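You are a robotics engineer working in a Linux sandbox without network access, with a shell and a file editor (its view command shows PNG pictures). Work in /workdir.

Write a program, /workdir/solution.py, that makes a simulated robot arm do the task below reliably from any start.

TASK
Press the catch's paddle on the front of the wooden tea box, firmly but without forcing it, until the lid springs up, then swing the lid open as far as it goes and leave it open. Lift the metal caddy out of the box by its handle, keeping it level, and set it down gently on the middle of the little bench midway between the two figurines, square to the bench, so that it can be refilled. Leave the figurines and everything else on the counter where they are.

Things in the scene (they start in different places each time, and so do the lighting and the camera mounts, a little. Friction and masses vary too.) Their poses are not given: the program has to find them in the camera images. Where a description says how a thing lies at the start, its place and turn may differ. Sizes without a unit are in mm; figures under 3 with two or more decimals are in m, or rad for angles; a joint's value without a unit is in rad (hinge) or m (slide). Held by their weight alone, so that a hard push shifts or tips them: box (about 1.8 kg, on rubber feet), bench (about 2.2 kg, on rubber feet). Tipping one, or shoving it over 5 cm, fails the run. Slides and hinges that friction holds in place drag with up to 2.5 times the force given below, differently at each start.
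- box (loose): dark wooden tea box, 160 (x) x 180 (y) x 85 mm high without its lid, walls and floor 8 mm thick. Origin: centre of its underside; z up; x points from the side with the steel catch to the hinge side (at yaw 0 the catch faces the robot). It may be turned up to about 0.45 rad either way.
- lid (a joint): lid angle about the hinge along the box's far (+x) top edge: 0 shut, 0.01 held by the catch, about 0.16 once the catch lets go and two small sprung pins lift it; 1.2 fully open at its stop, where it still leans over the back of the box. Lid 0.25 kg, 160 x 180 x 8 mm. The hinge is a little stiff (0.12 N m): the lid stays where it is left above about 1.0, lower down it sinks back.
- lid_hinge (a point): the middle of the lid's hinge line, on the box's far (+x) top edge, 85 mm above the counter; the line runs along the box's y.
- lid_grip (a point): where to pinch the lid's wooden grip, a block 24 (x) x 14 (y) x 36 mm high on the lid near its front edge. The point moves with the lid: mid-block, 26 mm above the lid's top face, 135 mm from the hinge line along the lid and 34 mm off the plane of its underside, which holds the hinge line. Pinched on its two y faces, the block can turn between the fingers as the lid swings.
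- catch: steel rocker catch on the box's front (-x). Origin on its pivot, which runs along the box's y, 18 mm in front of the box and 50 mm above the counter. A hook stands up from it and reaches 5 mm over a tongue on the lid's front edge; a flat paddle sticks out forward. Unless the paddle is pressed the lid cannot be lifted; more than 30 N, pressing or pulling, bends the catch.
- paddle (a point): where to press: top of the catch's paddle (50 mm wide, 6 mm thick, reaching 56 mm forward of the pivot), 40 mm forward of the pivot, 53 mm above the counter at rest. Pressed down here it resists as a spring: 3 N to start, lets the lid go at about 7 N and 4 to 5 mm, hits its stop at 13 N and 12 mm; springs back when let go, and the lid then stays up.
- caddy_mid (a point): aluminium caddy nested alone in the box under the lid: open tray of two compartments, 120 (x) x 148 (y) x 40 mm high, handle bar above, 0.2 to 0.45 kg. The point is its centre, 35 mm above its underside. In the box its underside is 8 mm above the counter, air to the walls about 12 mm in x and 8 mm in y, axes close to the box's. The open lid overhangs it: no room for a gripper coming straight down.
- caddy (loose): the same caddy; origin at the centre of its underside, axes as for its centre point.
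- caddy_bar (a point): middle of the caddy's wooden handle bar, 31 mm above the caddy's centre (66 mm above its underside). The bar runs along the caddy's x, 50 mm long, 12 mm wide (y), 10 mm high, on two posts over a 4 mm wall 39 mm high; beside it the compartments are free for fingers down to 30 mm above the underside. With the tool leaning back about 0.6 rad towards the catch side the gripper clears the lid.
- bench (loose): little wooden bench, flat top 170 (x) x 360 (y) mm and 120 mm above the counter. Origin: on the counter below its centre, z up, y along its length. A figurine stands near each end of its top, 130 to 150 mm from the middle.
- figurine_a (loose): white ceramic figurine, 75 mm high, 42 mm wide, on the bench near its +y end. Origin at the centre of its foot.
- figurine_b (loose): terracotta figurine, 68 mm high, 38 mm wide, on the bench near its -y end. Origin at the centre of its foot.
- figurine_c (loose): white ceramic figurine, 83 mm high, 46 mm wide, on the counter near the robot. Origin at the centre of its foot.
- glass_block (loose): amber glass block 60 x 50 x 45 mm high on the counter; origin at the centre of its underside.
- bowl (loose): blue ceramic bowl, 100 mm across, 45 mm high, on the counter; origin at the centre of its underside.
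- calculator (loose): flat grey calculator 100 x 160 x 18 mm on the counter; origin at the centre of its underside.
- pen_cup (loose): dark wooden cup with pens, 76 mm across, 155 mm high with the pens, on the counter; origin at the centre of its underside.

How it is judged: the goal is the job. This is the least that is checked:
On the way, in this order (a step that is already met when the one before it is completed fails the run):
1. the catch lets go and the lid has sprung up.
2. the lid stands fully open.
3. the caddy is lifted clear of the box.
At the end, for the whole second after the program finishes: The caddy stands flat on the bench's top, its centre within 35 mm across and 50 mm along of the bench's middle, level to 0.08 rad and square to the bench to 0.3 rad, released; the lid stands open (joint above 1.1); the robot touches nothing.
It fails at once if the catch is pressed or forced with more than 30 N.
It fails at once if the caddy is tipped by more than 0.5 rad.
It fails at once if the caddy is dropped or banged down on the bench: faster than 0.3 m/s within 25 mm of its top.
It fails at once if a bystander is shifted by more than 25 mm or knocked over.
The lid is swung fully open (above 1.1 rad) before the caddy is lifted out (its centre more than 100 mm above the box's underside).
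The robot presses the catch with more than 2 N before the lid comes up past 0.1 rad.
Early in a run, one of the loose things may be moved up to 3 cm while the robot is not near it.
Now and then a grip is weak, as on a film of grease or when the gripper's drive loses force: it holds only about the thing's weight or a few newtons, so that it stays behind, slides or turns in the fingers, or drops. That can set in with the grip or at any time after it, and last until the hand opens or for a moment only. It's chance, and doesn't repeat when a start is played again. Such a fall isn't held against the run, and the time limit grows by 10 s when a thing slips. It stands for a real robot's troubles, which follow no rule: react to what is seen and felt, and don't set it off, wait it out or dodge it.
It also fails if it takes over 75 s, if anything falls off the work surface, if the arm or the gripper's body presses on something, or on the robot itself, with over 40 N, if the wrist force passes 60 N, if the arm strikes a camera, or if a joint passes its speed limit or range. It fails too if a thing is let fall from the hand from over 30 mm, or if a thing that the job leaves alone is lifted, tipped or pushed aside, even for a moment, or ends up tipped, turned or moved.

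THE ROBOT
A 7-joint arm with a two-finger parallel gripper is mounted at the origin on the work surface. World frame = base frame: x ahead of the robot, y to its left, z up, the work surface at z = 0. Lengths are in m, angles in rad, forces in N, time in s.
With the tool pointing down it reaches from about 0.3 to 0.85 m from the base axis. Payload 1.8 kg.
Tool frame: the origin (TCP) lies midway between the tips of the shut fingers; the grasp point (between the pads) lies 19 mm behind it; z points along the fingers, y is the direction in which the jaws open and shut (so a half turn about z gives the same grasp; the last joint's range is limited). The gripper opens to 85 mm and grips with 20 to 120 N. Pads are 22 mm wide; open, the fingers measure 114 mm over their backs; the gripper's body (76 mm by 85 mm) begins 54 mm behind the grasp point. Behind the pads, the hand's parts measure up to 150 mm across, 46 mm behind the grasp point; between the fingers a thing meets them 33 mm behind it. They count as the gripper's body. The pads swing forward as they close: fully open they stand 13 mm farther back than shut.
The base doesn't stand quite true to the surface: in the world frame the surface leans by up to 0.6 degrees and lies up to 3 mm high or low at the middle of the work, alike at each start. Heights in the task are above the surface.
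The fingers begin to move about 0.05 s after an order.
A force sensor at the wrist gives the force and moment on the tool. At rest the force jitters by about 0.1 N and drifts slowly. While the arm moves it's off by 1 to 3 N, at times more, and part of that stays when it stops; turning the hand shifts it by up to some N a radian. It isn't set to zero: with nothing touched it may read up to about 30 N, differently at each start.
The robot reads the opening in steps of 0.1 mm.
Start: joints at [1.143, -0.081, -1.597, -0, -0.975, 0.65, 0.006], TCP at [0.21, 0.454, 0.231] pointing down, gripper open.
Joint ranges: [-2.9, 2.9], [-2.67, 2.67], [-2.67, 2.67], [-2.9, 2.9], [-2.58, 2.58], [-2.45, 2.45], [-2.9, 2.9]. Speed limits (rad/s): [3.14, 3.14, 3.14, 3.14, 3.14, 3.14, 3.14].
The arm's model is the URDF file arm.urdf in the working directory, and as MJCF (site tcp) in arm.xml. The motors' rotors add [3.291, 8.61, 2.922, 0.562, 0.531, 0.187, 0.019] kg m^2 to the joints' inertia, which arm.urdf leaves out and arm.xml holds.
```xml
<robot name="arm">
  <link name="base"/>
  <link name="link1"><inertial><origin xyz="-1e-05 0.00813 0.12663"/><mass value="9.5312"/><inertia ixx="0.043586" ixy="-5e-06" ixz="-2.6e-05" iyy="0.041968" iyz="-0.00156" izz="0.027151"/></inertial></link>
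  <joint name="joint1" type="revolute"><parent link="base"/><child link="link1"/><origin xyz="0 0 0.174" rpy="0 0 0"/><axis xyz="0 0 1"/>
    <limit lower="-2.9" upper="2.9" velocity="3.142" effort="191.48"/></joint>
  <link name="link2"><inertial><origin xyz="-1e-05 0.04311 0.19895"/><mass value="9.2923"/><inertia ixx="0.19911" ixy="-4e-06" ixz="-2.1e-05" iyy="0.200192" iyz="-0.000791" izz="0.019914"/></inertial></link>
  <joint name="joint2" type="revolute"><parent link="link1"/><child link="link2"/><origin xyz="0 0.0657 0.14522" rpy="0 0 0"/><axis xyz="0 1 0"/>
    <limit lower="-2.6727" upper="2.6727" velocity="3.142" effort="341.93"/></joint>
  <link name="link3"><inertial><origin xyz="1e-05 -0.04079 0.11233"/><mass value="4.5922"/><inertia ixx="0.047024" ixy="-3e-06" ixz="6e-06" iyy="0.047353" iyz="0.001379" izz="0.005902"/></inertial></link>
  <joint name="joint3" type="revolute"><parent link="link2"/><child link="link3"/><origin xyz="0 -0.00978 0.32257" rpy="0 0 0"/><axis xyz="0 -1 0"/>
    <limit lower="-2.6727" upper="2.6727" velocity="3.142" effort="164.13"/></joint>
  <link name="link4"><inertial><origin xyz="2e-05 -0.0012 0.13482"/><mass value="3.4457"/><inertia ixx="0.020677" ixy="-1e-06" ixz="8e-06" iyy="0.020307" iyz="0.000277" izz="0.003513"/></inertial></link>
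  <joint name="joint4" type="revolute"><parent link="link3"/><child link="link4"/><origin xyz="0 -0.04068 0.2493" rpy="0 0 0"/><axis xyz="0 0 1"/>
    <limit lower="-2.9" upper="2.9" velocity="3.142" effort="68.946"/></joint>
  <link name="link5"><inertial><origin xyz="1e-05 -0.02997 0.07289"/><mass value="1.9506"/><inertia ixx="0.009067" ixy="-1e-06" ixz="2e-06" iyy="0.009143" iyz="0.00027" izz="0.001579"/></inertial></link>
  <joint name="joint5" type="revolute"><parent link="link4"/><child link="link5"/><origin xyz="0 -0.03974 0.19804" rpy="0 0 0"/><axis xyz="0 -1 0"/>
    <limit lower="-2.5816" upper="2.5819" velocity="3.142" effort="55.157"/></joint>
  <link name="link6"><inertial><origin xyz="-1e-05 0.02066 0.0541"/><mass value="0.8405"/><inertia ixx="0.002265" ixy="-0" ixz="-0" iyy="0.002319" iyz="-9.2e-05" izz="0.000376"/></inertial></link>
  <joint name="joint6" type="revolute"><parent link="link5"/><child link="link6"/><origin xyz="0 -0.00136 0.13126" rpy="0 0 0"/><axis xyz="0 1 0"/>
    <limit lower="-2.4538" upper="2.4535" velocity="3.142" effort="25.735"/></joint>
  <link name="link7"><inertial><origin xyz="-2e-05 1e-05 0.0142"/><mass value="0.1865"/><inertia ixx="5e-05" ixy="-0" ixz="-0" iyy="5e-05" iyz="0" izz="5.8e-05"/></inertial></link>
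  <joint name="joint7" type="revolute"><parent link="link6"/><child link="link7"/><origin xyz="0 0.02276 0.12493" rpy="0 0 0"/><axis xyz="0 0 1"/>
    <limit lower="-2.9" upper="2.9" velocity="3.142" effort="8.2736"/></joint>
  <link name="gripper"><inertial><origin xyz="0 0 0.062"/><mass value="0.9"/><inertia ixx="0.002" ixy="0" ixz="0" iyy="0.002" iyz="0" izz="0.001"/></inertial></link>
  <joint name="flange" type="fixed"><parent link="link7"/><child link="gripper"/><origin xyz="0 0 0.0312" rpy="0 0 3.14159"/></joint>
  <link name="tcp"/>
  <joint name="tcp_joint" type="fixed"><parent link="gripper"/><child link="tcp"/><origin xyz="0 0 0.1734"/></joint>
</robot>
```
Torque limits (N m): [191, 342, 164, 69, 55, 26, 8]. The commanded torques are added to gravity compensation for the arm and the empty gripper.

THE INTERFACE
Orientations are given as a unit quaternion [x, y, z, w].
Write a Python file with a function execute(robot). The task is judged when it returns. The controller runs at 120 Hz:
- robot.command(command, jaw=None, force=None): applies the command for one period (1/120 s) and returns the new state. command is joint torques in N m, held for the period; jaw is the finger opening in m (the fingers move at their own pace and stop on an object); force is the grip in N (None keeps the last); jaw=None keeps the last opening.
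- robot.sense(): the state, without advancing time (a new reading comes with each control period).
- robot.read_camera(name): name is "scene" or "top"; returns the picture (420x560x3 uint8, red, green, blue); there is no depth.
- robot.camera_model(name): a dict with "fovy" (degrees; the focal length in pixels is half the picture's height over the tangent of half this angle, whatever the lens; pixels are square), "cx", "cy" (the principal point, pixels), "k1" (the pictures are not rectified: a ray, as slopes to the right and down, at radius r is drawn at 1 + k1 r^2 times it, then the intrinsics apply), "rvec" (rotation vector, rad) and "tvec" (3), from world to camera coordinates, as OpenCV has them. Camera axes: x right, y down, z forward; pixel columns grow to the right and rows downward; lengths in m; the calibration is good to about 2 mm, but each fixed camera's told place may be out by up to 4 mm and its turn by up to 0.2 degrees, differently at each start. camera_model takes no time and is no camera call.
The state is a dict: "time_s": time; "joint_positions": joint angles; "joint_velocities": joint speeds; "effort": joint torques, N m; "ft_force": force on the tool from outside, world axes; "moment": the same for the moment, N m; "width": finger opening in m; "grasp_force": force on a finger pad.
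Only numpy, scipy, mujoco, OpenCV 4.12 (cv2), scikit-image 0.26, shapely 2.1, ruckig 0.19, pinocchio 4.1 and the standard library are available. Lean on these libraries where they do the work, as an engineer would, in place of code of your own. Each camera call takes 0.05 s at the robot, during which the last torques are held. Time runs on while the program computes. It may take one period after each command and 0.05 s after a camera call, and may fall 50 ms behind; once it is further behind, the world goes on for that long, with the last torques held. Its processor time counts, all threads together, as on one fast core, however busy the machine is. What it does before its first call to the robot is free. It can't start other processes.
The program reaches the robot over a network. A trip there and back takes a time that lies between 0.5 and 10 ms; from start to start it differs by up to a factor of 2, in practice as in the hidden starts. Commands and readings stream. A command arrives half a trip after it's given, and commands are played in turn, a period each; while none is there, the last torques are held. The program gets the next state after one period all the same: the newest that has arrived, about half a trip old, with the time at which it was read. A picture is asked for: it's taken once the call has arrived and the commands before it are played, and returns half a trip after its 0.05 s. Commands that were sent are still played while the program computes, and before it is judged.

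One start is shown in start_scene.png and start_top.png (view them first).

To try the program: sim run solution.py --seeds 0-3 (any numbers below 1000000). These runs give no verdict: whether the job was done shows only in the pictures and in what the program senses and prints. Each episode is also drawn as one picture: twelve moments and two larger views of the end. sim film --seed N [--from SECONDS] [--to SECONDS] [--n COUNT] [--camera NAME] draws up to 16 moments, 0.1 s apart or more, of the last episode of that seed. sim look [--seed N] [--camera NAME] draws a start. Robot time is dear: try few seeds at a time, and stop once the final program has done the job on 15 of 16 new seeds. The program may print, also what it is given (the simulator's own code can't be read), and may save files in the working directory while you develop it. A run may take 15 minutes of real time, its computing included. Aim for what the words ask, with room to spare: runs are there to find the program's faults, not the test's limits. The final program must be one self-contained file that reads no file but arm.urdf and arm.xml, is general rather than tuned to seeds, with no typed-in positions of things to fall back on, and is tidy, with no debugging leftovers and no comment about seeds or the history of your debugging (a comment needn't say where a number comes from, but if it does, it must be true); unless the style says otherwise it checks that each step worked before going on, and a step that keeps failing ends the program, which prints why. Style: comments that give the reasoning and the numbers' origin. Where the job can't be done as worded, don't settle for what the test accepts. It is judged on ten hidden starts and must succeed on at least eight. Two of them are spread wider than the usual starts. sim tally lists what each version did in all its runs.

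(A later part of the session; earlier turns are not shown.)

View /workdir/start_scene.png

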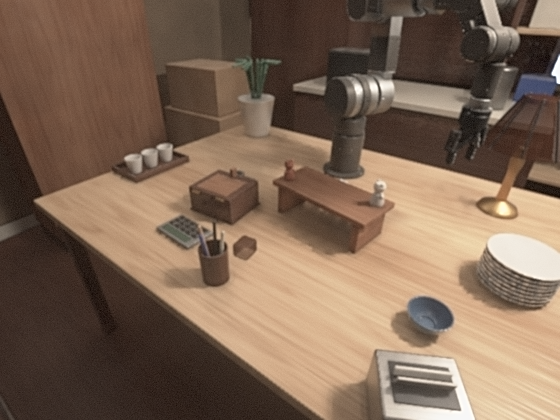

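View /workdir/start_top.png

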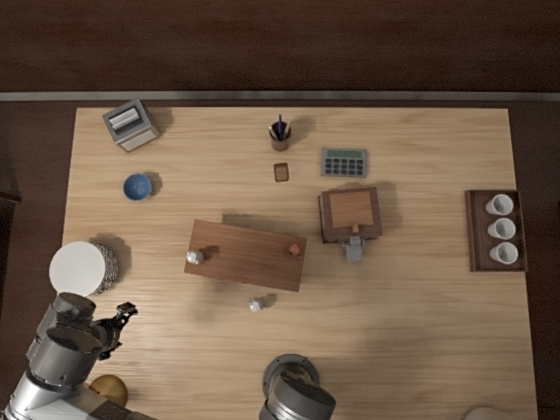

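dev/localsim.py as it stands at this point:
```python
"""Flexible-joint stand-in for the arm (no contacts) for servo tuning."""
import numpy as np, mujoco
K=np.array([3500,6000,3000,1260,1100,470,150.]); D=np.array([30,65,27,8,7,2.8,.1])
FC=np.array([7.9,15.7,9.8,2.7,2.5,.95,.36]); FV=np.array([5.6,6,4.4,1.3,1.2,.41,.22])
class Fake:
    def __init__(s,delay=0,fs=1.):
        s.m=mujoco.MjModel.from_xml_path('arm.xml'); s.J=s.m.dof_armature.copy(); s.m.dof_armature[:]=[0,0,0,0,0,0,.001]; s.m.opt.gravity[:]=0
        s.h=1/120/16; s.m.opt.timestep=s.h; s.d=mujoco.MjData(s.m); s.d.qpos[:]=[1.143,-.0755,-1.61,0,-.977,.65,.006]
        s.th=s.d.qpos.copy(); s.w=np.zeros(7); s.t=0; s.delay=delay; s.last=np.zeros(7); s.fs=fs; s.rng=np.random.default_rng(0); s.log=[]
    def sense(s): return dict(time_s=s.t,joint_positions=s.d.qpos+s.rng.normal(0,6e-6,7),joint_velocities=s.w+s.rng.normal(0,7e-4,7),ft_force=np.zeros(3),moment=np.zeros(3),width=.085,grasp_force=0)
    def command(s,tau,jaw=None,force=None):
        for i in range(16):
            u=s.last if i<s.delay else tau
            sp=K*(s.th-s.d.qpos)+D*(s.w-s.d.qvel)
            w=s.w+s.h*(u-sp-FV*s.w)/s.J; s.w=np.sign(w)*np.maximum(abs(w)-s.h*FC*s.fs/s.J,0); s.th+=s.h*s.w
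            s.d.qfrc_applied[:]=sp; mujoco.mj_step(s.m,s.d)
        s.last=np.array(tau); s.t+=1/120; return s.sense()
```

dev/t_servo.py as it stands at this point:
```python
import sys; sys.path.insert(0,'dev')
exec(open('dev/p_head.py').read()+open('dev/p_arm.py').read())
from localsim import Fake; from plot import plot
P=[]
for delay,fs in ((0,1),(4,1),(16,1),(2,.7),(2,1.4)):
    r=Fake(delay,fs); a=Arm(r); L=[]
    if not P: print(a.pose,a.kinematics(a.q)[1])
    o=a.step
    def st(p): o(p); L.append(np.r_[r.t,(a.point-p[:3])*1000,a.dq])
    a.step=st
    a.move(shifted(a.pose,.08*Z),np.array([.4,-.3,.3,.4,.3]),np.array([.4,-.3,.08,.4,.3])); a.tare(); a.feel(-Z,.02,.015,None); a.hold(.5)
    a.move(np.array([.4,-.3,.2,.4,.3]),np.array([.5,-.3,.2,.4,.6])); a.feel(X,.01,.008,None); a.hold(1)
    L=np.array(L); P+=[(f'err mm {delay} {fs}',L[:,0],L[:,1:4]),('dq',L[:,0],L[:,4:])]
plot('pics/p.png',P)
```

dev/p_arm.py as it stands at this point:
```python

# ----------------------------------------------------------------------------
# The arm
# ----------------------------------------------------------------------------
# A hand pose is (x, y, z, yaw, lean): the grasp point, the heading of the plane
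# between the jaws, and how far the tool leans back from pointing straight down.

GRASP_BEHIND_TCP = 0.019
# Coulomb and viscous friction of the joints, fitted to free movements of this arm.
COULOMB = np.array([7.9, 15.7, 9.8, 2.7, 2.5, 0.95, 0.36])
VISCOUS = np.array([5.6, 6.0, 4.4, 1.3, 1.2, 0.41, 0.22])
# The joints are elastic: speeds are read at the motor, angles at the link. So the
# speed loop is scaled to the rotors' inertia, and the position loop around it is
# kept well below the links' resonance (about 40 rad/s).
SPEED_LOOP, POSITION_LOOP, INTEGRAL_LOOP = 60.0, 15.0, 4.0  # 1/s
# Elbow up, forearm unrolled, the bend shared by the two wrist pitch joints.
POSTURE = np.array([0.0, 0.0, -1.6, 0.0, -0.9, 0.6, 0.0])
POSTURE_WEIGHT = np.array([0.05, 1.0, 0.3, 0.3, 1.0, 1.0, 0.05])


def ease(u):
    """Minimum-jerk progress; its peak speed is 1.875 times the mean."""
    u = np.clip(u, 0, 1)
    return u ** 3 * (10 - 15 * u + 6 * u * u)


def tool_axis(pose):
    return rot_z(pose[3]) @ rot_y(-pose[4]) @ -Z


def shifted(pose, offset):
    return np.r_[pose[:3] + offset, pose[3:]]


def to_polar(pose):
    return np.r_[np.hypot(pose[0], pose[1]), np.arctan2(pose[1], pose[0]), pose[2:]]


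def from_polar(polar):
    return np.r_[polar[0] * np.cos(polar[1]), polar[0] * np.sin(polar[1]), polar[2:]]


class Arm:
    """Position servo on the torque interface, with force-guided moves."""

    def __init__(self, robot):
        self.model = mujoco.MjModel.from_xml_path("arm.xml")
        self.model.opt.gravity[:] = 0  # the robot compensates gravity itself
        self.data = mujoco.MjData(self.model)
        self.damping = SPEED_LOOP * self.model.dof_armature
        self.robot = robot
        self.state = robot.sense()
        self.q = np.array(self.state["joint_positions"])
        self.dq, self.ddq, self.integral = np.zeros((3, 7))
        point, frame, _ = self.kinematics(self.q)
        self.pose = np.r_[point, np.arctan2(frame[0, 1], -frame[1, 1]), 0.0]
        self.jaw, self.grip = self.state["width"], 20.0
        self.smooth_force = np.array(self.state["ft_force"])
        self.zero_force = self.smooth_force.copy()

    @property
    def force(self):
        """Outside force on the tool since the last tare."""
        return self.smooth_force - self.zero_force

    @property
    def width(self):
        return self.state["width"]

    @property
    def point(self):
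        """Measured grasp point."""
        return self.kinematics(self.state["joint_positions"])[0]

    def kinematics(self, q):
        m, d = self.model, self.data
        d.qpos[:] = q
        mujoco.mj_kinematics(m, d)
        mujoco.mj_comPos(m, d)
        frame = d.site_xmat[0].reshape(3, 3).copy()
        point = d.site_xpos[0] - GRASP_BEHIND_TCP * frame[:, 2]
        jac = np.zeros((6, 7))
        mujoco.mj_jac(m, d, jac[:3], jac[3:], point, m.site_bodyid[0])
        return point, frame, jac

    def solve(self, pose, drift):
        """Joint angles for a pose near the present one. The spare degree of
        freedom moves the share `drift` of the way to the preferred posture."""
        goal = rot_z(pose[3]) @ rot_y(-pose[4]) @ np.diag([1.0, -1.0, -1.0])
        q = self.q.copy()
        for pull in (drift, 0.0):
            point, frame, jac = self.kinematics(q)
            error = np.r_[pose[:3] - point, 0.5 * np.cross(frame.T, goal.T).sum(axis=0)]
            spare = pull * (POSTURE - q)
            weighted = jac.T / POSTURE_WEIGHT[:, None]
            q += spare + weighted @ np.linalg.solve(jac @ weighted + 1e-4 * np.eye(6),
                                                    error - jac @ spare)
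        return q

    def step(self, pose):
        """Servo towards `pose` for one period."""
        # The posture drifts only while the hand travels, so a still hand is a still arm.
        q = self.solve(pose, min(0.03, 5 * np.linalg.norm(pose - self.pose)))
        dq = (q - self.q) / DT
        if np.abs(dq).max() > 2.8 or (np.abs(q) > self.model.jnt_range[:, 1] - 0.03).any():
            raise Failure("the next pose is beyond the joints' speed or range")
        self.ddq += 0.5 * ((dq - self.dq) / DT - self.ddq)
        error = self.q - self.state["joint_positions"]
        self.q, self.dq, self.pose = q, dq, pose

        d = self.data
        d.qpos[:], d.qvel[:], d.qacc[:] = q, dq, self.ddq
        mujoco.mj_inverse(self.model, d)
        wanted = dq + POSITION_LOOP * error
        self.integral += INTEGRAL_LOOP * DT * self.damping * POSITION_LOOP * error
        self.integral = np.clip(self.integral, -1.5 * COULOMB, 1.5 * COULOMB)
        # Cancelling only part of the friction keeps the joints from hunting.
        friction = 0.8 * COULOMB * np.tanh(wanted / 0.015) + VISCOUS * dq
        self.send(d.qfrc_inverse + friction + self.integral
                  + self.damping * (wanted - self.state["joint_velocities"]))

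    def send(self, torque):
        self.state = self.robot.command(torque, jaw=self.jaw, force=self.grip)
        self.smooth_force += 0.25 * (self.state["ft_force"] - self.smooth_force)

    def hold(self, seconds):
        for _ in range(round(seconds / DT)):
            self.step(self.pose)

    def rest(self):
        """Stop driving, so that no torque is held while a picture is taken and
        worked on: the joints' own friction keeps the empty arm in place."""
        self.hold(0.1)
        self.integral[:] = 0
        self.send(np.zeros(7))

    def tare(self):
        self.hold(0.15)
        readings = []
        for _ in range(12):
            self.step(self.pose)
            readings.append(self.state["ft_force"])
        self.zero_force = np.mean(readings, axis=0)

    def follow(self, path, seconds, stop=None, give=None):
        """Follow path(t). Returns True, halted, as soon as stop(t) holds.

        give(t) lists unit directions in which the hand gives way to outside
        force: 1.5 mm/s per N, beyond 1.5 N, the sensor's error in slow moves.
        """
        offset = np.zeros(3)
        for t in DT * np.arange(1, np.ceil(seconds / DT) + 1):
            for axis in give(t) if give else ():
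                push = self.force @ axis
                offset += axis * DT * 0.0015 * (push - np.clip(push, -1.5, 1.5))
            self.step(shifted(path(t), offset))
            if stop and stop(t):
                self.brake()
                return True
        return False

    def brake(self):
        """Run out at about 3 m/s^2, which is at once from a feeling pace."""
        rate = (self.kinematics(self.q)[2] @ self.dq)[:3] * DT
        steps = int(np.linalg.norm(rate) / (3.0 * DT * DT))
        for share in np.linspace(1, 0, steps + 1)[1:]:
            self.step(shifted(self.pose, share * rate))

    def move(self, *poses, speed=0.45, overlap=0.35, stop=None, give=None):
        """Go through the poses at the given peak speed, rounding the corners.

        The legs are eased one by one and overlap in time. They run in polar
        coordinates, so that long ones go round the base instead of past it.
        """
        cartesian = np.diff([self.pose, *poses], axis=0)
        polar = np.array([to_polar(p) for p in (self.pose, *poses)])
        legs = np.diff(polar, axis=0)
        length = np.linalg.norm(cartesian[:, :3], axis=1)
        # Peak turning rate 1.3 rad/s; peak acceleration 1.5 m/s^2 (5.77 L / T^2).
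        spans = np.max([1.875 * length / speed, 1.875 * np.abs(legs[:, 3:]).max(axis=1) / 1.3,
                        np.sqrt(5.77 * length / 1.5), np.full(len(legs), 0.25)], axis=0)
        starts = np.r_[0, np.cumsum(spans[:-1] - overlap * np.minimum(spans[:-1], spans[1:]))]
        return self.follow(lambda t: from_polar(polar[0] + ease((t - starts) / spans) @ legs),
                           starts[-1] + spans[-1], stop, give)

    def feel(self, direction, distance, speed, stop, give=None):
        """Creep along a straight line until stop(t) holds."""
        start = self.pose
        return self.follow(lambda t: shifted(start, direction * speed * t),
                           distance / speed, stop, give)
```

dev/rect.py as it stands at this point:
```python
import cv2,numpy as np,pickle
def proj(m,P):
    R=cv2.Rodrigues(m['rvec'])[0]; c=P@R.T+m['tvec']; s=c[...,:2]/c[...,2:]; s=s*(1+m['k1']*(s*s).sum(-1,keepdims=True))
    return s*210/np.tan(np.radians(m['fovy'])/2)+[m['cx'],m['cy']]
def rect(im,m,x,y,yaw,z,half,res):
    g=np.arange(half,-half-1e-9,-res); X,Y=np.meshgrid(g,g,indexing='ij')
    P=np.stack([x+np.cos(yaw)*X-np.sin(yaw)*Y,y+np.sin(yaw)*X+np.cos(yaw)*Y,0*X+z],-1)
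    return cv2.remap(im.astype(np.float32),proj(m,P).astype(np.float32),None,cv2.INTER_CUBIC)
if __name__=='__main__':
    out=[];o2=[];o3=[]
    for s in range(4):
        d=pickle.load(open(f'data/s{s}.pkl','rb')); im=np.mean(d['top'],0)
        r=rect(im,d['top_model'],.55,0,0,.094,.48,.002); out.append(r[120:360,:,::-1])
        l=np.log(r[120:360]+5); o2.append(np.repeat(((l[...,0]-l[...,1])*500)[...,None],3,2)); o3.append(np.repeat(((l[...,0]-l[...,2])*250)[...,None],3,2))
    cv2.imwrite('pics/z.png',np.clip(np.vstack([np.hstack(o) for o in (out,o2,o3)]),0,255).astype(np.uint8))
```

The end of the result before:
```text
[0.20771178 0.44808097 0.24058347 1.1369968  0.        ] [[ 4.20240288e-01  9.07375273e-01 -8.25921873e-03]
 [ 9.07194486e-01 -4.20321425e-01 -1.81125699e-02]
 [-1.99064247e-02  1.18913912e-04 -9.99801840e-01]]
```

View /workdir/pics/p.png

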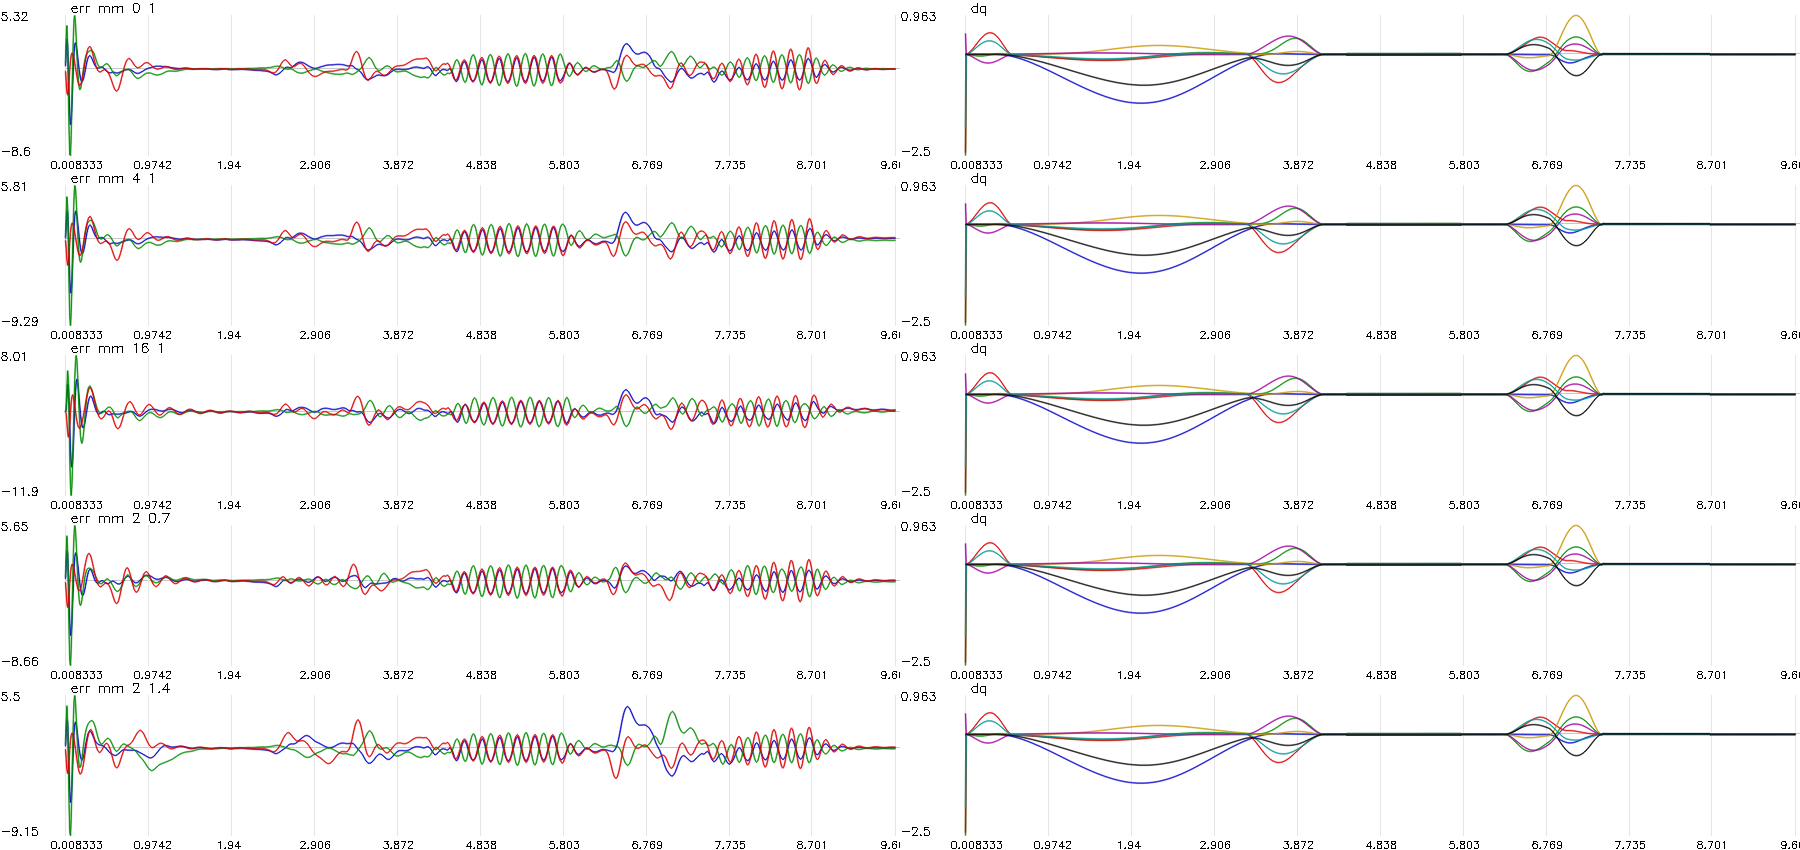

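```bash
cd /workdir; python - <<'E'
s=open('dev/p_arm.py').read()
s=s.replace('''# The joints are elastic: speeds are read at the motor, angles at the link. So the
# speed loop is scaled to the rotors' inertia, and the position loop around it is
# kept well below the links' resonance (about 40 rad/s).
SPEED_LOOP, POSITION_LOOP, INTEGRAL_LOOP = 60.0, 15.0, 4.0  # 1/s''','''# The joints are elastic: speeds are read at the motor, angles at the link. So the
# speed loop is scaled to the rotors' inertia, and the position loop sees the link
# angle only well below the links' resonance (about 40 rad/s); above that it sees
# the integrated motor speed, which cannot set the links ringing.
SPEED_LOOP, POSITION_LOOP, INTEGRAL_LOOP, LINK_BLEND = 65.0, 25.0, 5.0, 8.0  # 1/s''')
s=s.replace('''-frame[1, 1]), 0.0]''','''-frame[1, 1]), 0.0]
        self.pose[4] = np.arcsin(frame[:, 2] @ rot_z(self.pose[3]) @ X)
        self.angles = self.q.copy()''')
s=s.replace('error = self.q - self.state["joint_positions"]','error = self.q - self.angles')
s=s.replace('''        self.state = self.robot.command(torque, jaw=self.jaw, force=self.grip)
''','''        before = self.state["joint_velocities"]
        self.state = self.robot.command(torque, jaw=self.jaw, force=self.grip)
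        self.angles += DT * 0.5 * (before + self.state["joint_velocities"])
        self.angles += DT * LINK_BLEND * (self.state["joint_positions"] - self.angles)
''')
s=s.replace("np.tanh(wanted / 0.015)","np.tanh((dq + 4 * error) / 0.004)")
open('dev/p_arm.py','w').write(s)
E
python dev/t_servo.py
```

View /workdir/pics/p.png

```text
[ 0.20771178  0.44808097  0.24058347  1.1369968  -0.01990774] [[ 4.20240288e-01  9.07375273e-01 -8.25921873e-03]
 [ 9.07194486e-01 -4.20321425e-01 -1.81125699e-02]
 [-1.99064247e-02  1.18913912e-04 -9.99801840e-01]]
```

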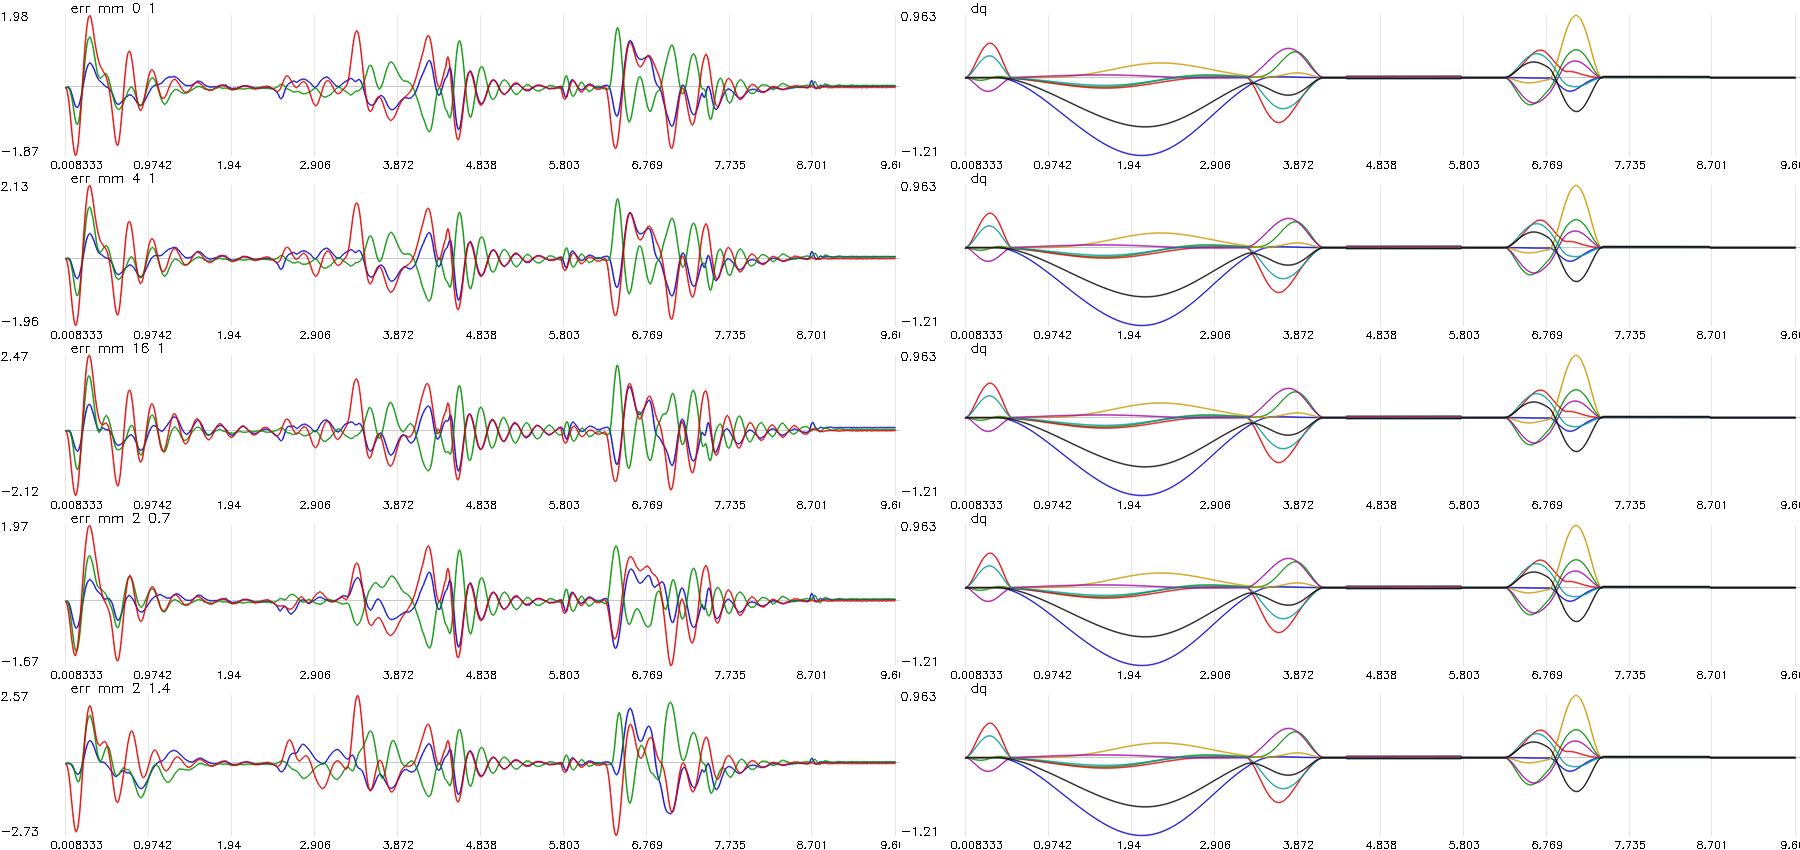

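```bash
cd /workdir; cat > dev/t_gain.py <<'E'
import sys,itertools; sys.path.insert(0,'dev')
exec(open('dev/p_head.py').read()+open('dev/p_arm.py').read())
from localsim import Fake
for SPEED_LOOP,POSITION_LOOP,INTEGRAL_LOOP,LINK_BLEND in itertools.product((45,65),(12,18,25),(3,),(2,4,8)):
  res=[]
  for delay,fs in ((2,1),(12,1.3)):
    r=Fake(delay,fs); a=Arm(r); L=[]
    o=a.step
    def st(p): o(p); L.append((a.point-p[:3])*1000)
    a.step=st
    a.move(shifted(a.pose,.08*Z),np.array([.5,-.3,.3,.4,.3]),np.array([.5,-.3,.08,.4,.3])); a.tare(); n=len(L); a.feel(-Z,.02,.015,None); a.hold(.5)
    e1=np.linalg.norm(L[n:],axis=1)
    a.move(np.array([.5,-.3,.2,.4,.3]),np.array([.6,-.3,.2,.4,.6])); a.tare(); n=len(L); a.feel(X,.01,.008,None); a.hold(.5)
    e2=np.linalg.norm(L[n:],axis=1); res+=[np.linalg.norm(L,axis=1).max(),e1.mean(),e2.mean()]
  print(SPEED_LOOP,POSITION_LOOP,INTEGRAL_LOOP,LINK_BLEND,np.round(res,2))
E
python dev/t_gain.py
```

```text
45 12 3 2 [3.5  0.42 0.49 6.56 0.49 0.73]
45 12 3 4 [3.94 0.43 0.49 7.14 0.51 0.73]
45 12 3 8 [4.53 0.45 0.49 7.62 0.52 0.73]
45 18 3 2 [3.41 0.34 0.42 4.86 0.41 0.57]
45 18 3 4 [3.34 0.37 0.42 4.97 0.44 0.57]
45 18 3 8 [3.52 0.41 0.43 5.53 0.49 0.59]
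45 25 3 2 [3.35 0.31 0.35 4.44 0.38 0.5 ]
45 25 3 4 [3.26 0.36 0.36 4.35 0.43 0.51]
45 25 3 8 [3.41 0.44 0.38 5.25 0.51 0.56]
65 12 3 2 [3.17 0.32 0.43 4.53 0.38 0.6 ]
65 12 3 4 [3.12 0.35 0.43 5.15 0.4  0.6 ]
65 12 3 8 [3.68 0.37 0.44 5.72 0.42 0.6 ]
65 18 3 2 [3.14 0.27 0.35 4.09 0.32 0.49]
65 18 3 4 [3.08 0.3  0.35 4.01 0.35 0.49]
65 18 3 8 [3.14 0.34 0.37 4.55 0.4  0.51]
65 25 3 2 [3.13 0.25 0.27 3.88 0.31 0.42]
65 25 3 4 [3.06 0.29 0.28 3.81 0.36 0.43]
65 25 3 8 [2.96 0.39 0.32 3.77 0.48 0.48]
```

```bash
cd /workdir; sed -i 's/65.0, 25.0, 5.0, 8.0/65.0, 22.0, 4.0, 4.0/; s/peak acceleration 1.5 m/peak acceleration 1 m/; s/np.sqrt(5.77 \* length \/ 1.5)/np.sqrt(5.77 * length)/' dev/p_arm.py
cat > dev/p_vis.py <<'E'

# ----------------------------------------------------------------------------
# Seeing
# ----------------------------------------------------------------------------
# Things are found by their straight edges: a search over the whole counter in the
# top picture, then a least-squares fit of the projected edges in both pictures.

# Two channels. RED, log(red / green), hardly changes with light and shade: it is
# about 0 on metal, 0.2 on the counter and 0.35 on the bench and the box.
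BRIGHT, RED = 0, 1
# Slope per pixel at which an edge counts as clear, for each channel.
CLEAR_SLOPE = np.array([0.08, 0.025])

# Sample points on edges. `rise` is the direction in which the channel grows. A
# point is used if `face` is turned to the camera and `side` is not, which leaves
# out the edges between two faces of the same colour.
Outline = namedtuple("Outline", "point along rise face side channel")
Fit = namedtuple("Fit", "params support")


def rectangle(x, y, z, channel, higher_inside, silhouette=False, face=Z):
    """Outline of the level rectangle x[0]..x[1], y[0]..y[1], sampled every 8 mm."""
    corners = np.array([[x[0], y[0], z], [x[1], y[0], z], [x[1], y[1], z], [x[0], y[1], z]])
    rows = []
    for a, b in zip(corners, np.roll(corners, -1, axis=0)):
        length = np.linalg.norm(b - a)
        along = (b - a) / length
        out = np.cross(along, Z)
        count = max(1, int(length / 0.008) - 1)
        rows += [(a + (b - a) * (i + 1) / (count + 1), along, -out if higher_inside else out,
                  face, out * silhouette, channel) for i in range(count)]
    return Outline(*map(np.array, zip(*rows)))


def join(*outlines):
    return Outline(*map(np.concatenate, zip(*outlines)))


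def select(outline, keep):
    return Outline(*(field[keep] for field in outline))


def carried(outline, turn, offset):
    point, *directions = (field @ turn.T for field in outline[:5])
    return Outline(point + offset, *directions, outline.channel)


class View:
    """One camera's picture and its geometry."""

    def __init__(self, model, frames):
        rgb = np.mean(frames, axis=0, dtype=np.float32)
        self.turn = cv2.Rodrigues(np.asarray(model["rvec"], float))[0]
        self.eye = -self.turn.T @ np.asarray(model["tvec"], float)
        self.focal = rgb.shape[0] / 2 / np.tan(np.radians(model["fovy"]) / 2)
        self.k1, self.principal = model["k1"], np.array([model["cx"], model["cy"]])
        # The added 8 grey levels keep the ratios quiet in the dark.
        soft = cv2.GaussianBlur(rgb, (0, 0), 0.6) + 8
        self.channels = np.stack([soft.mean(axis=2), np.log(soft[..., 0] / soft[..., 1])])

    def project(self, points):
        camera = (points - self.eye) @ self.turn.T
        slope = camera[..., :2] / camera[..., 2:]
        bent = slope * (1 + self.k1 * (slope ** 2).sum(-1, keepdims=True))
        return bent * self.focal + self.principal

    def facing(self, outline):
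        sight = self.eye - outline.point
        sight /= np.linalg.norm(sight, axis=1, keepdims=True)
        return ((sight * outline.face).sum(1) > 0.15) & ((sight * outline.side).sum(1) < 0.03)

    def find_edges(self, outline, reach):
        """For each point the steepest rise within `reach` pixels across its edge:
        returns where it lies, the edge's normal, and how clear it is (0 to 1)."""
        pixel = self.project(outline.point)
        along = self.project(outline.point + 0.001 * outline.along) - pixel
        along /= np.linalg.norm(along, axis=1, keepdims=True)
        normal = along[:, ::-1] * [1, -1]
        rise = self.project(outline.point + 0.001 * outline.rise) - pixel
        normal *= np.sign((normal * rise).sum(1, keepdims=True))
        steps = np.arange(-reach - 0.5, reach + 0.51, 0.25)
        line = pixel[:, None] + steps[:, None] * normal[:, None]
        channel = np.broadcast_to(outline.channel[:, None], line.shape[:2])
        profile = np.mean([map_coordinates(self.channels, [channel, p[..., 1], p[..., 0]],
                                           order=1, mode="nearest")
                           for p in (line + k * along[:, None] for k in (-1, 0, 1))], axis=0)
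        slope = profile[:, 4:] - profile[:, :-4]
        best = slope.argmax(axis=1)
        rows = np.arange(len(best))
        level = np.where(outline.channel == BRIGHT, profile[rows, best + 2], 1.0)
        clear = np.clip(slope[rows, best] / level / CLEAR_SLOPE[outline.channel], 0, 1)
        clear[(best == 0) | (best == slope.shape[1] - 1)] = 0
        return line[rows, best + 2], normal, clear

    def search(self, outline, height, yaws, centre=(0.55, 0.0), half=(0.36, 0.66)):
        """Best place for an outline that lies in one level plane, `height` above
        the counter, within a region of it. Returns (x, y, yaw) and a score up to 1."""
        cell = 0.004
        margin = int(np.linalg.norm(outline.point[:, :2], axis=1).max() / cell) + 2
        xs, ys = (c + cell * np.arange(-int(h / cell) - margin, int(h / cell) + margin + 1)
                  for c, h in zip(centre, half))
        grid = np.stack(np.broadcast_arrays(xs[:, None], ys[None], height), axis=-1)
        lookup = self.project(grid).astype(np.float32)
        slopes = {}
        for channel in np.unique(outline.channel):
            plan = cv2.remap(self.channels[channel], lookup, None, cv2.INTER_LINEAR,
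                             borderMode=cv2.BORDER_REPLICATE)
            plan = cv2.GaussianBlur(np.log(plan) if channel == BRIGHT else plan, (0, 0), 0.8)
            slope = np.array(np.gradient(plan))
            # Saturated, so that a few harsh edges do not outvote a whole outline.
            slopes[channel] = slope / np.maximum(np.hypot(*slope), 0.7 * CLEAR_SLOPE[channel])
        rows, columns = len(xs) - 2 * margin, len(ys) - 2 * margin
        best = None, -np.inf
        for yaw in yaws:
            turned = carried(outline, rot_z(yaw), 0)
            cells = np.rint(turned.point[:, :2] / cell).astype(int) + margin
            score = np.zeros((rows, columns), np.float32)
            cache = {}
            for (i, j), rise, channel in zip(cells, turned.rise, turned.channel):
                key = channel, *rise.round(3)
                if key not in cache:
                    cache[key] = np.tensordot(rise[:2].astype(np.float32), slopes[channel], 1)
                score += cache[key][i:i + rows, j:j + columns]
            i, j = np.unravel_index(score.argmax(), score.shape)
            if score[i, j] / len(cells) > best[1]:
                best = np.array([xs[i + margin], ys[j + margin], yaw]), score[i, j] / len(cells)
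        return best


def support(view, outline):
    """The share of an outline that lies on clear edges in the picture."""
    seen = select(outline, view.facing(outline))
    if len(seen.point) == 0:
        return 0.0
    found, _, clear = view.find_edges(seen, 2)
    return np.mean(clear * (np.linalg.norm(found - view.project(seen.point), axis=1) < 1.1))


def fit(views, shape, guess, spread, reaches=(4, 2.5, 2)):
    """Fit the outline shape(params) to the views; `spread` is how far each
    parameter may be expected to lie from its guess.

    Each camera may be shifted by about 3 mm, which stands for its mounting error
    (up to 4 mm and 0.2 degrees) and lets the two errors average out.
    """
    count = len(guess)
    scale = np.r_[spread, np.full(3 * len(views), 0.003)]

    def unpack(scaled):
        change = scaled * scale
        return guess + change[:count], change[count:].reshape(-1, 3)

    def residuals(scaled):
        params, shifts = unpack(scaled)
        points = shape(params).point
        misses = [clear * ((view.project(points[seen] + shift) - found) * normal).sum(1)
                  for view, shift, (seen, found, normal, clear) in zip(views, shifts, matches)]
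        # Misses beyond half a pixel weigh less and less: they are other things' edges.
        return np.r_[0.5 * np.arcsinh(np.concatenate(misses) / 0.5), scaled]

    scaled = np.zeros(len(scale))
    for reach in reaches:
        params, shifts = unpack(scaled)
        matches = []
        for view, shift in zip(views, shifts):
            outline = carried(shape(params), np.eye(3), shift)
            seen = view.facing(outline)
            matches.append((seen, *view.find_edges(select(outline, seen), reach)))
        scaled = least_squares(residuals, scaled, method="lm", ftol=1e-3).x
    params, shifts = unpack(scaled)
    return Fit(params, [support(view, carried(shape(params), np.eye(3), shift))
                        for view, shift in zip(views, shifts)])

E
cat > dev/p_things.py <<'E'

# ----------------------------------------------------------------------------
# The things (sizes from the task, unless said otherwise)
# ----------------------------------------------------------------------------
HINGE = np.array([0.080, 0, 0.085])
PADDLE = np.array([-0.138, 0, 0.053])
LID_GRIP = np.array([-0.135, 0, 0.034])  # from the hinge, in the lid's axes
LID_SHUT, LID_SPRUNG, LID_OPEN = 0.01, 0.16, 1.2
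GRIP_WIDTH = 0.014
CADDY_IN_BOX = np.array([0, 0, 0.008])
BAR = np.array([0, 0, 0.066])
BAR_WIDTH = 0.012
BENCH_TOP = 0.120

# The lid has a light inlay in a dark frame: 110 x 130 mm, 13 mm from the hinge
# edge, as measured in the top camera's pictures.
INLAY = rectangle((-0.123, -0.013), (-0.065, 0.065), 0.009, BRIGHT, True)
LID = join(INLAY, rectangle((-0.16, 0), (-0.09, 0.09), 0.008, BRIGHT, False, silhouette=True))
BENCH = rectangle((-0.085, 0.085), (-0.18, 0.18), BENCH_TOP, RED, True)


def on_lid(box, angle, local):
    return to_world(box, HINGE + rot_y(angle) @ local)


def lid_shape(params, outline=LID):
    """params: the box's place and the lid's angle."""
    return carried(outline, rot_z(params[3]) @ rot_y(params[4]), to_world(params, HINGE))


def bench_shape(place):
    return carried(BENCH, rot_z(place[3]), place[:3])


def find_box(top, scene):
    """The place of the box while its lid is down."""
    (x, y, yaw), score = top.search(lid_shape(np.zeros(5)), 0.094, np.arange(-0.8, 0.81, 0.05))
    # The counter lies within about 3 mm of z = 0.
    found = fit([top, scene], lid_shape, np.array([x, y, 0, yaw, LID_SHUT]),
                [0.02, 0.02, 0.003, 0.1, 0.002])
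    return found, score


def find_bench(top):
    (x, y, yaw), score = top.search(BENCH, BENCH_TOP, np.arange(-0.8, 0.81, 0.04))
    return fit([top], bench_shape, np.array([x, y, 0, yaw]), [0.02, 0.02, 0.002, 0.1]), score
E
cat > dev/t_vis.py <<'E'
import sys,pickle,time
exec(''.join(open(f'dev/p_{n}.py').read() for n in('head','vis','things')))
np.set_printoptions(precision=4,suppress=True); cv2.setNumThreads(1)
def draw(im,v,o,k=4,half=70):
    p=v.project(o.point[v.facing(o)]); c=np.clip(p.mean(0).astype(int),half,[560-half,420-half])
    r=cv2.resize(np.uint8(im[c[1]-half:c[1]+half,c[0]-half:c[0]+half,::-1]),None,fx=k,fy=k,interpolation=cv2.INTER_CUBIC)
    for u in p: cv2.circle(r,np.int32(((u-c+half+.5)*k-.5).round()),1,(0,255,0),-1)
    return r
if __name__=='__main__':
  out=[]
  for s in range(4):
    d=pickle.load(open(f'data/s{s}.pkl','rb')); t=time.process_time()
    top,scene=(View(d[c+'_model'],d[c]) for c in('top','scene'))
    b,sc=find_box(top,scene); t1=time.process_time(); n,sn=find_bench(top); print(b,sc,n,sn,t1-t,time.process_time()-t1)
    for v in(top,scene): print('   ',fit([v],lid_shape,b.params,[.02,.02,1e-4,.1,.002]).params-b.params)
    out.append(np.vstack([draw(d['top'][0],top,lid_shape(b.params),3),draw(d['scene'][0],scene,lid_shape(b.params),3),draw(d['top'][0],top,bench_shape(n.params),3)]))
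  cv2.imwrite('pics/z.png',np.hstack(out))
  for s in range(4,24):
    top=View(d['top_model'],[cv2.imread(f'looks/top_{s}.png')[...,::-1]])
    print(s,top.search(lid_shape(np.zeros(5)), 0.094, np.arange(-0.8, 0.81, 0.05)),find_bench(top))
E
python dev/t_vis.py
```

View /workdir/pics/z.png

```text
Fit(params=array([ 0.4392,  0.2879,  0.001 , -0.4353,  0.0098]), support=[np.float64(0.9177222860936561), np.float64(0.8829787234042553)]) 0.59726596 Fit(params=array([ 0.4942, -0.1155,  0.0004,  0.1322]), support=[np.float64(0.8676864486187696)]) 0.8735261 0.190304818 0.1983298120000001
    [ 0.0031  0.     -0.      0.002  -0.0001]
    [-0.0082 -0.0011 -0.     -0.0033 -0.0001]
Fit(params=array([ 0.5748, -0.314 , -0.0021,  0.3983,  0.0097]), support=[np.float64(0.8463337473166378), np.float64(0.9069537535072008)]) 0.75135404 Fit(params=array([ 0.5681,  0.3214, -0.0003, -0.0556]), support=[np.float64(0.8654058277606964)]) 0.93056726 0.18716993400000015 0.21713721699999988
    [-0.0017  0.0022 -0.     -0.0002 -0.    ]
    [ 0.0008 -0.0039 -0.      0.0016 -0.0003]
Fit(params=array([ 0.5245,  0.1431, -0.0012, -0.3608,  0.0097]), support=[np.float64(0.9574468085106383), np.float64(0.851063829787234)]) 0.58717716 Fit(params=array([ 0.4307, -0.169 , -0.0007, -0.2639]), support=[np.float64(0.8665894931182265)]) 0.8392293 0.19412466900000003 0.20895491099999997
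    [ 0.0016 -0.0021 -0.     -0.     -0.    ]
    [-0.0026  0.0017 -0.     -0.0019 -0.0002]
Fit(params=array([ 0.4918, -0.3193,  0.0002,  0.0744,  0.0097]), support=[np.float64(0.9148936170212766), np.float64(0.9286140355856177)]) 0.87883013 Fit(params=array([ 0.4551,  0.2895, -0.0008, -0.2039]), support=[np.float64(0.8441687393933535)]) 0.8594463 0.1872765740000002 0.21722458700000002
    [ 0.0009 -0.0011  0.     -0.0001  0.0001]
    [-0.0007  0.0017 -0.     -0.0053 -0.0003]
4 (array([ 0.518, -0.644,  0.   ]), np.float32(0.5916869)) (Fit(params=array([ 0.4871, -0.2675, -0.0009, -0.1826]), support=[np.float64(0.7587106889113784)]), np.float32(0.7697389))
5 (array([ 0.49, -0.28, -0.15]), np.float32(0.7551117)) (Fit(params=array([ 0.6329,  0.1657,  0.0017, -0.2517]), support=[np.float64(0.6480388115160167)]), np.float32(0.711949))
6 (array([ 0.442,  0.304, -0.1  ]), np.float32(0.6768355)) (Fit(params=array([ 0.4272, -0.1514,  0.0005, -0.0855]), support=[np.float64(0.9239919986575842)]), np.float32(0.95069116))
7 (array([ 0.53 , -0.172, -0.25 ]), np.float32(0.57692873)) (Fit(params=array([0.5042, 0.182 , 0.002 , 0.1865]), support=[np.float64(0.7405681982636452)]), np.float32(0.6291162))
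8 (array([0.51 , 0.296, 0.35 ]), np.float32(0.5568417)) (Fit(params=array([ 0.4787, -0.176 , -0.0017, -0.0816]), support=[np.float64(0.7879412844777107)]), np.float32(0.82190293))
9 (array([ 0.494, -0.26 ,  0.3  ]), np.float32(0.78337824)) (Fit(params=array([ 0.5451,  0.1713, -0.0005,  0.2892]), support=[np.float64(0.6436724392697215)]), np.float32(0.72612214))
10 (array([ 0.434, -0.604, -0.05 ]), np.float32(0.57631105)) (Fit(params=array([ 0.4384, -0.2857, -0.0019,  0.201 ]), support=[np.float64(0.8228162862360477)]), np.float32(0.94207746))
11 (array([ 0.47 ,  0.268, -0.4  ]), np.float32(0.6770629)) (Fit(params=array([ 0.4437, -0.2458, -0.0009, -0.1921]), support=[np.float64(0.9894572691991925)]), np.float32(0.98025215))
12 (array([ 0.554, -0.212, -0.3  ]), np.float32(0.7745998)) (Fit(params=array([ 0.5884,  0.2216,  0.0025, -0.2249]), support=[np.float64(0.8118484541773796)]), np.float32(0.79334944))
13 (array([ 0.55 , -0.128, -0.15 ]), np.float32(0.6732304)) (Fit(params=array([ 0.5022,  0.1994,  0.001 , -0.2676]), support=[np.float64(0.7017385978251696)]), np.float32(0.74513286))
14 (array([ 0.586, -0.156,  0.3  ]), np.float32(0.689434)) (Fit(params=array([0.6271, 0.2224, 0.0027, 0.1148]), support=[np.float64(0.5942614628002048)]), np.float32(0.6279175))
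15 (array([ 0.418,  0.308, -0.4  ]), np.float32(0.6307706)) (Fit(params=array([ 0.6406, -0.1759,  0.0007, -0.0794]), support=[np.float64(0.6370153594762087)]), np.float32(0.8331582))
16 (array([ 0.502, -0.364, -0.1  ]), np.float32(0.69206846)) (Fit(params=array([0.5491, 0.2223, 0.0004, 0.2546]), support=[np.float64(0.8414065185934305)]), np.float32(0.8397304))
17 (array([ 0.554,  0.26 , -0.1  ]), np.float32(0.5336225)) (Fit(params=array([ 0.5768, -0.2727,  0.0017,  0.068 ]), support=[np.float64(0.8025170788168907)]), np.float32(0.8910912))
18 (array([ 0.502, -0.284, -0.35 ]), np.float32(0.7810423)) (Fit(params=array([0.4101, 0.1502, 0.0002, 0.0394]), support=[np.float64(0.9141160501167178)]), np.float32(0.90484846))
19 (array([ 0.498, -0.284, -0.35 ]), np.float32(0.85425675)) (Fit(params=array([0.5703, 0.188 , 0.0021, 0.0408]), support=[np.float64(0.7731347875669599)]), np.float32(0.7191918))
20 (array([ 0.474, -0.332,  0.05 ]), np.float32(0.8709667)) (Fit(params=array([0.4608, 0.2647, 0.0021, 0.3088]), support=[np.float64(0.7570157554000616)]), np.float32(0.8378768))
21 (array([ 0.594,  0.216, -0.35 ]), np.float32(0.5487411)) (Fit(params=array([ 0.4003, -0.1382,  0.0008, -0.189 ]), support=[np.float64(0.7316184928640723)]), np.float32(0.93679065))
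22 (array([ 0.522, -0.268,  0.2  ]), np.float32(0.91992664)) (Fit(params=array([0.5447, 0.318 , 0.0029, 0.2357]), support=[np.float64(0.8635629573836923)]), np.float32(0.9121097))
23 (array([ 0.606,  0.216, -0.4  ]), np.float32(0.50620425)) (Fit(params=array([ 0.5306, -0.2317, -0.0015, -0.1658]), support=[np.float64(0.7439627731218934)]), np.float32(0.9333645))
```

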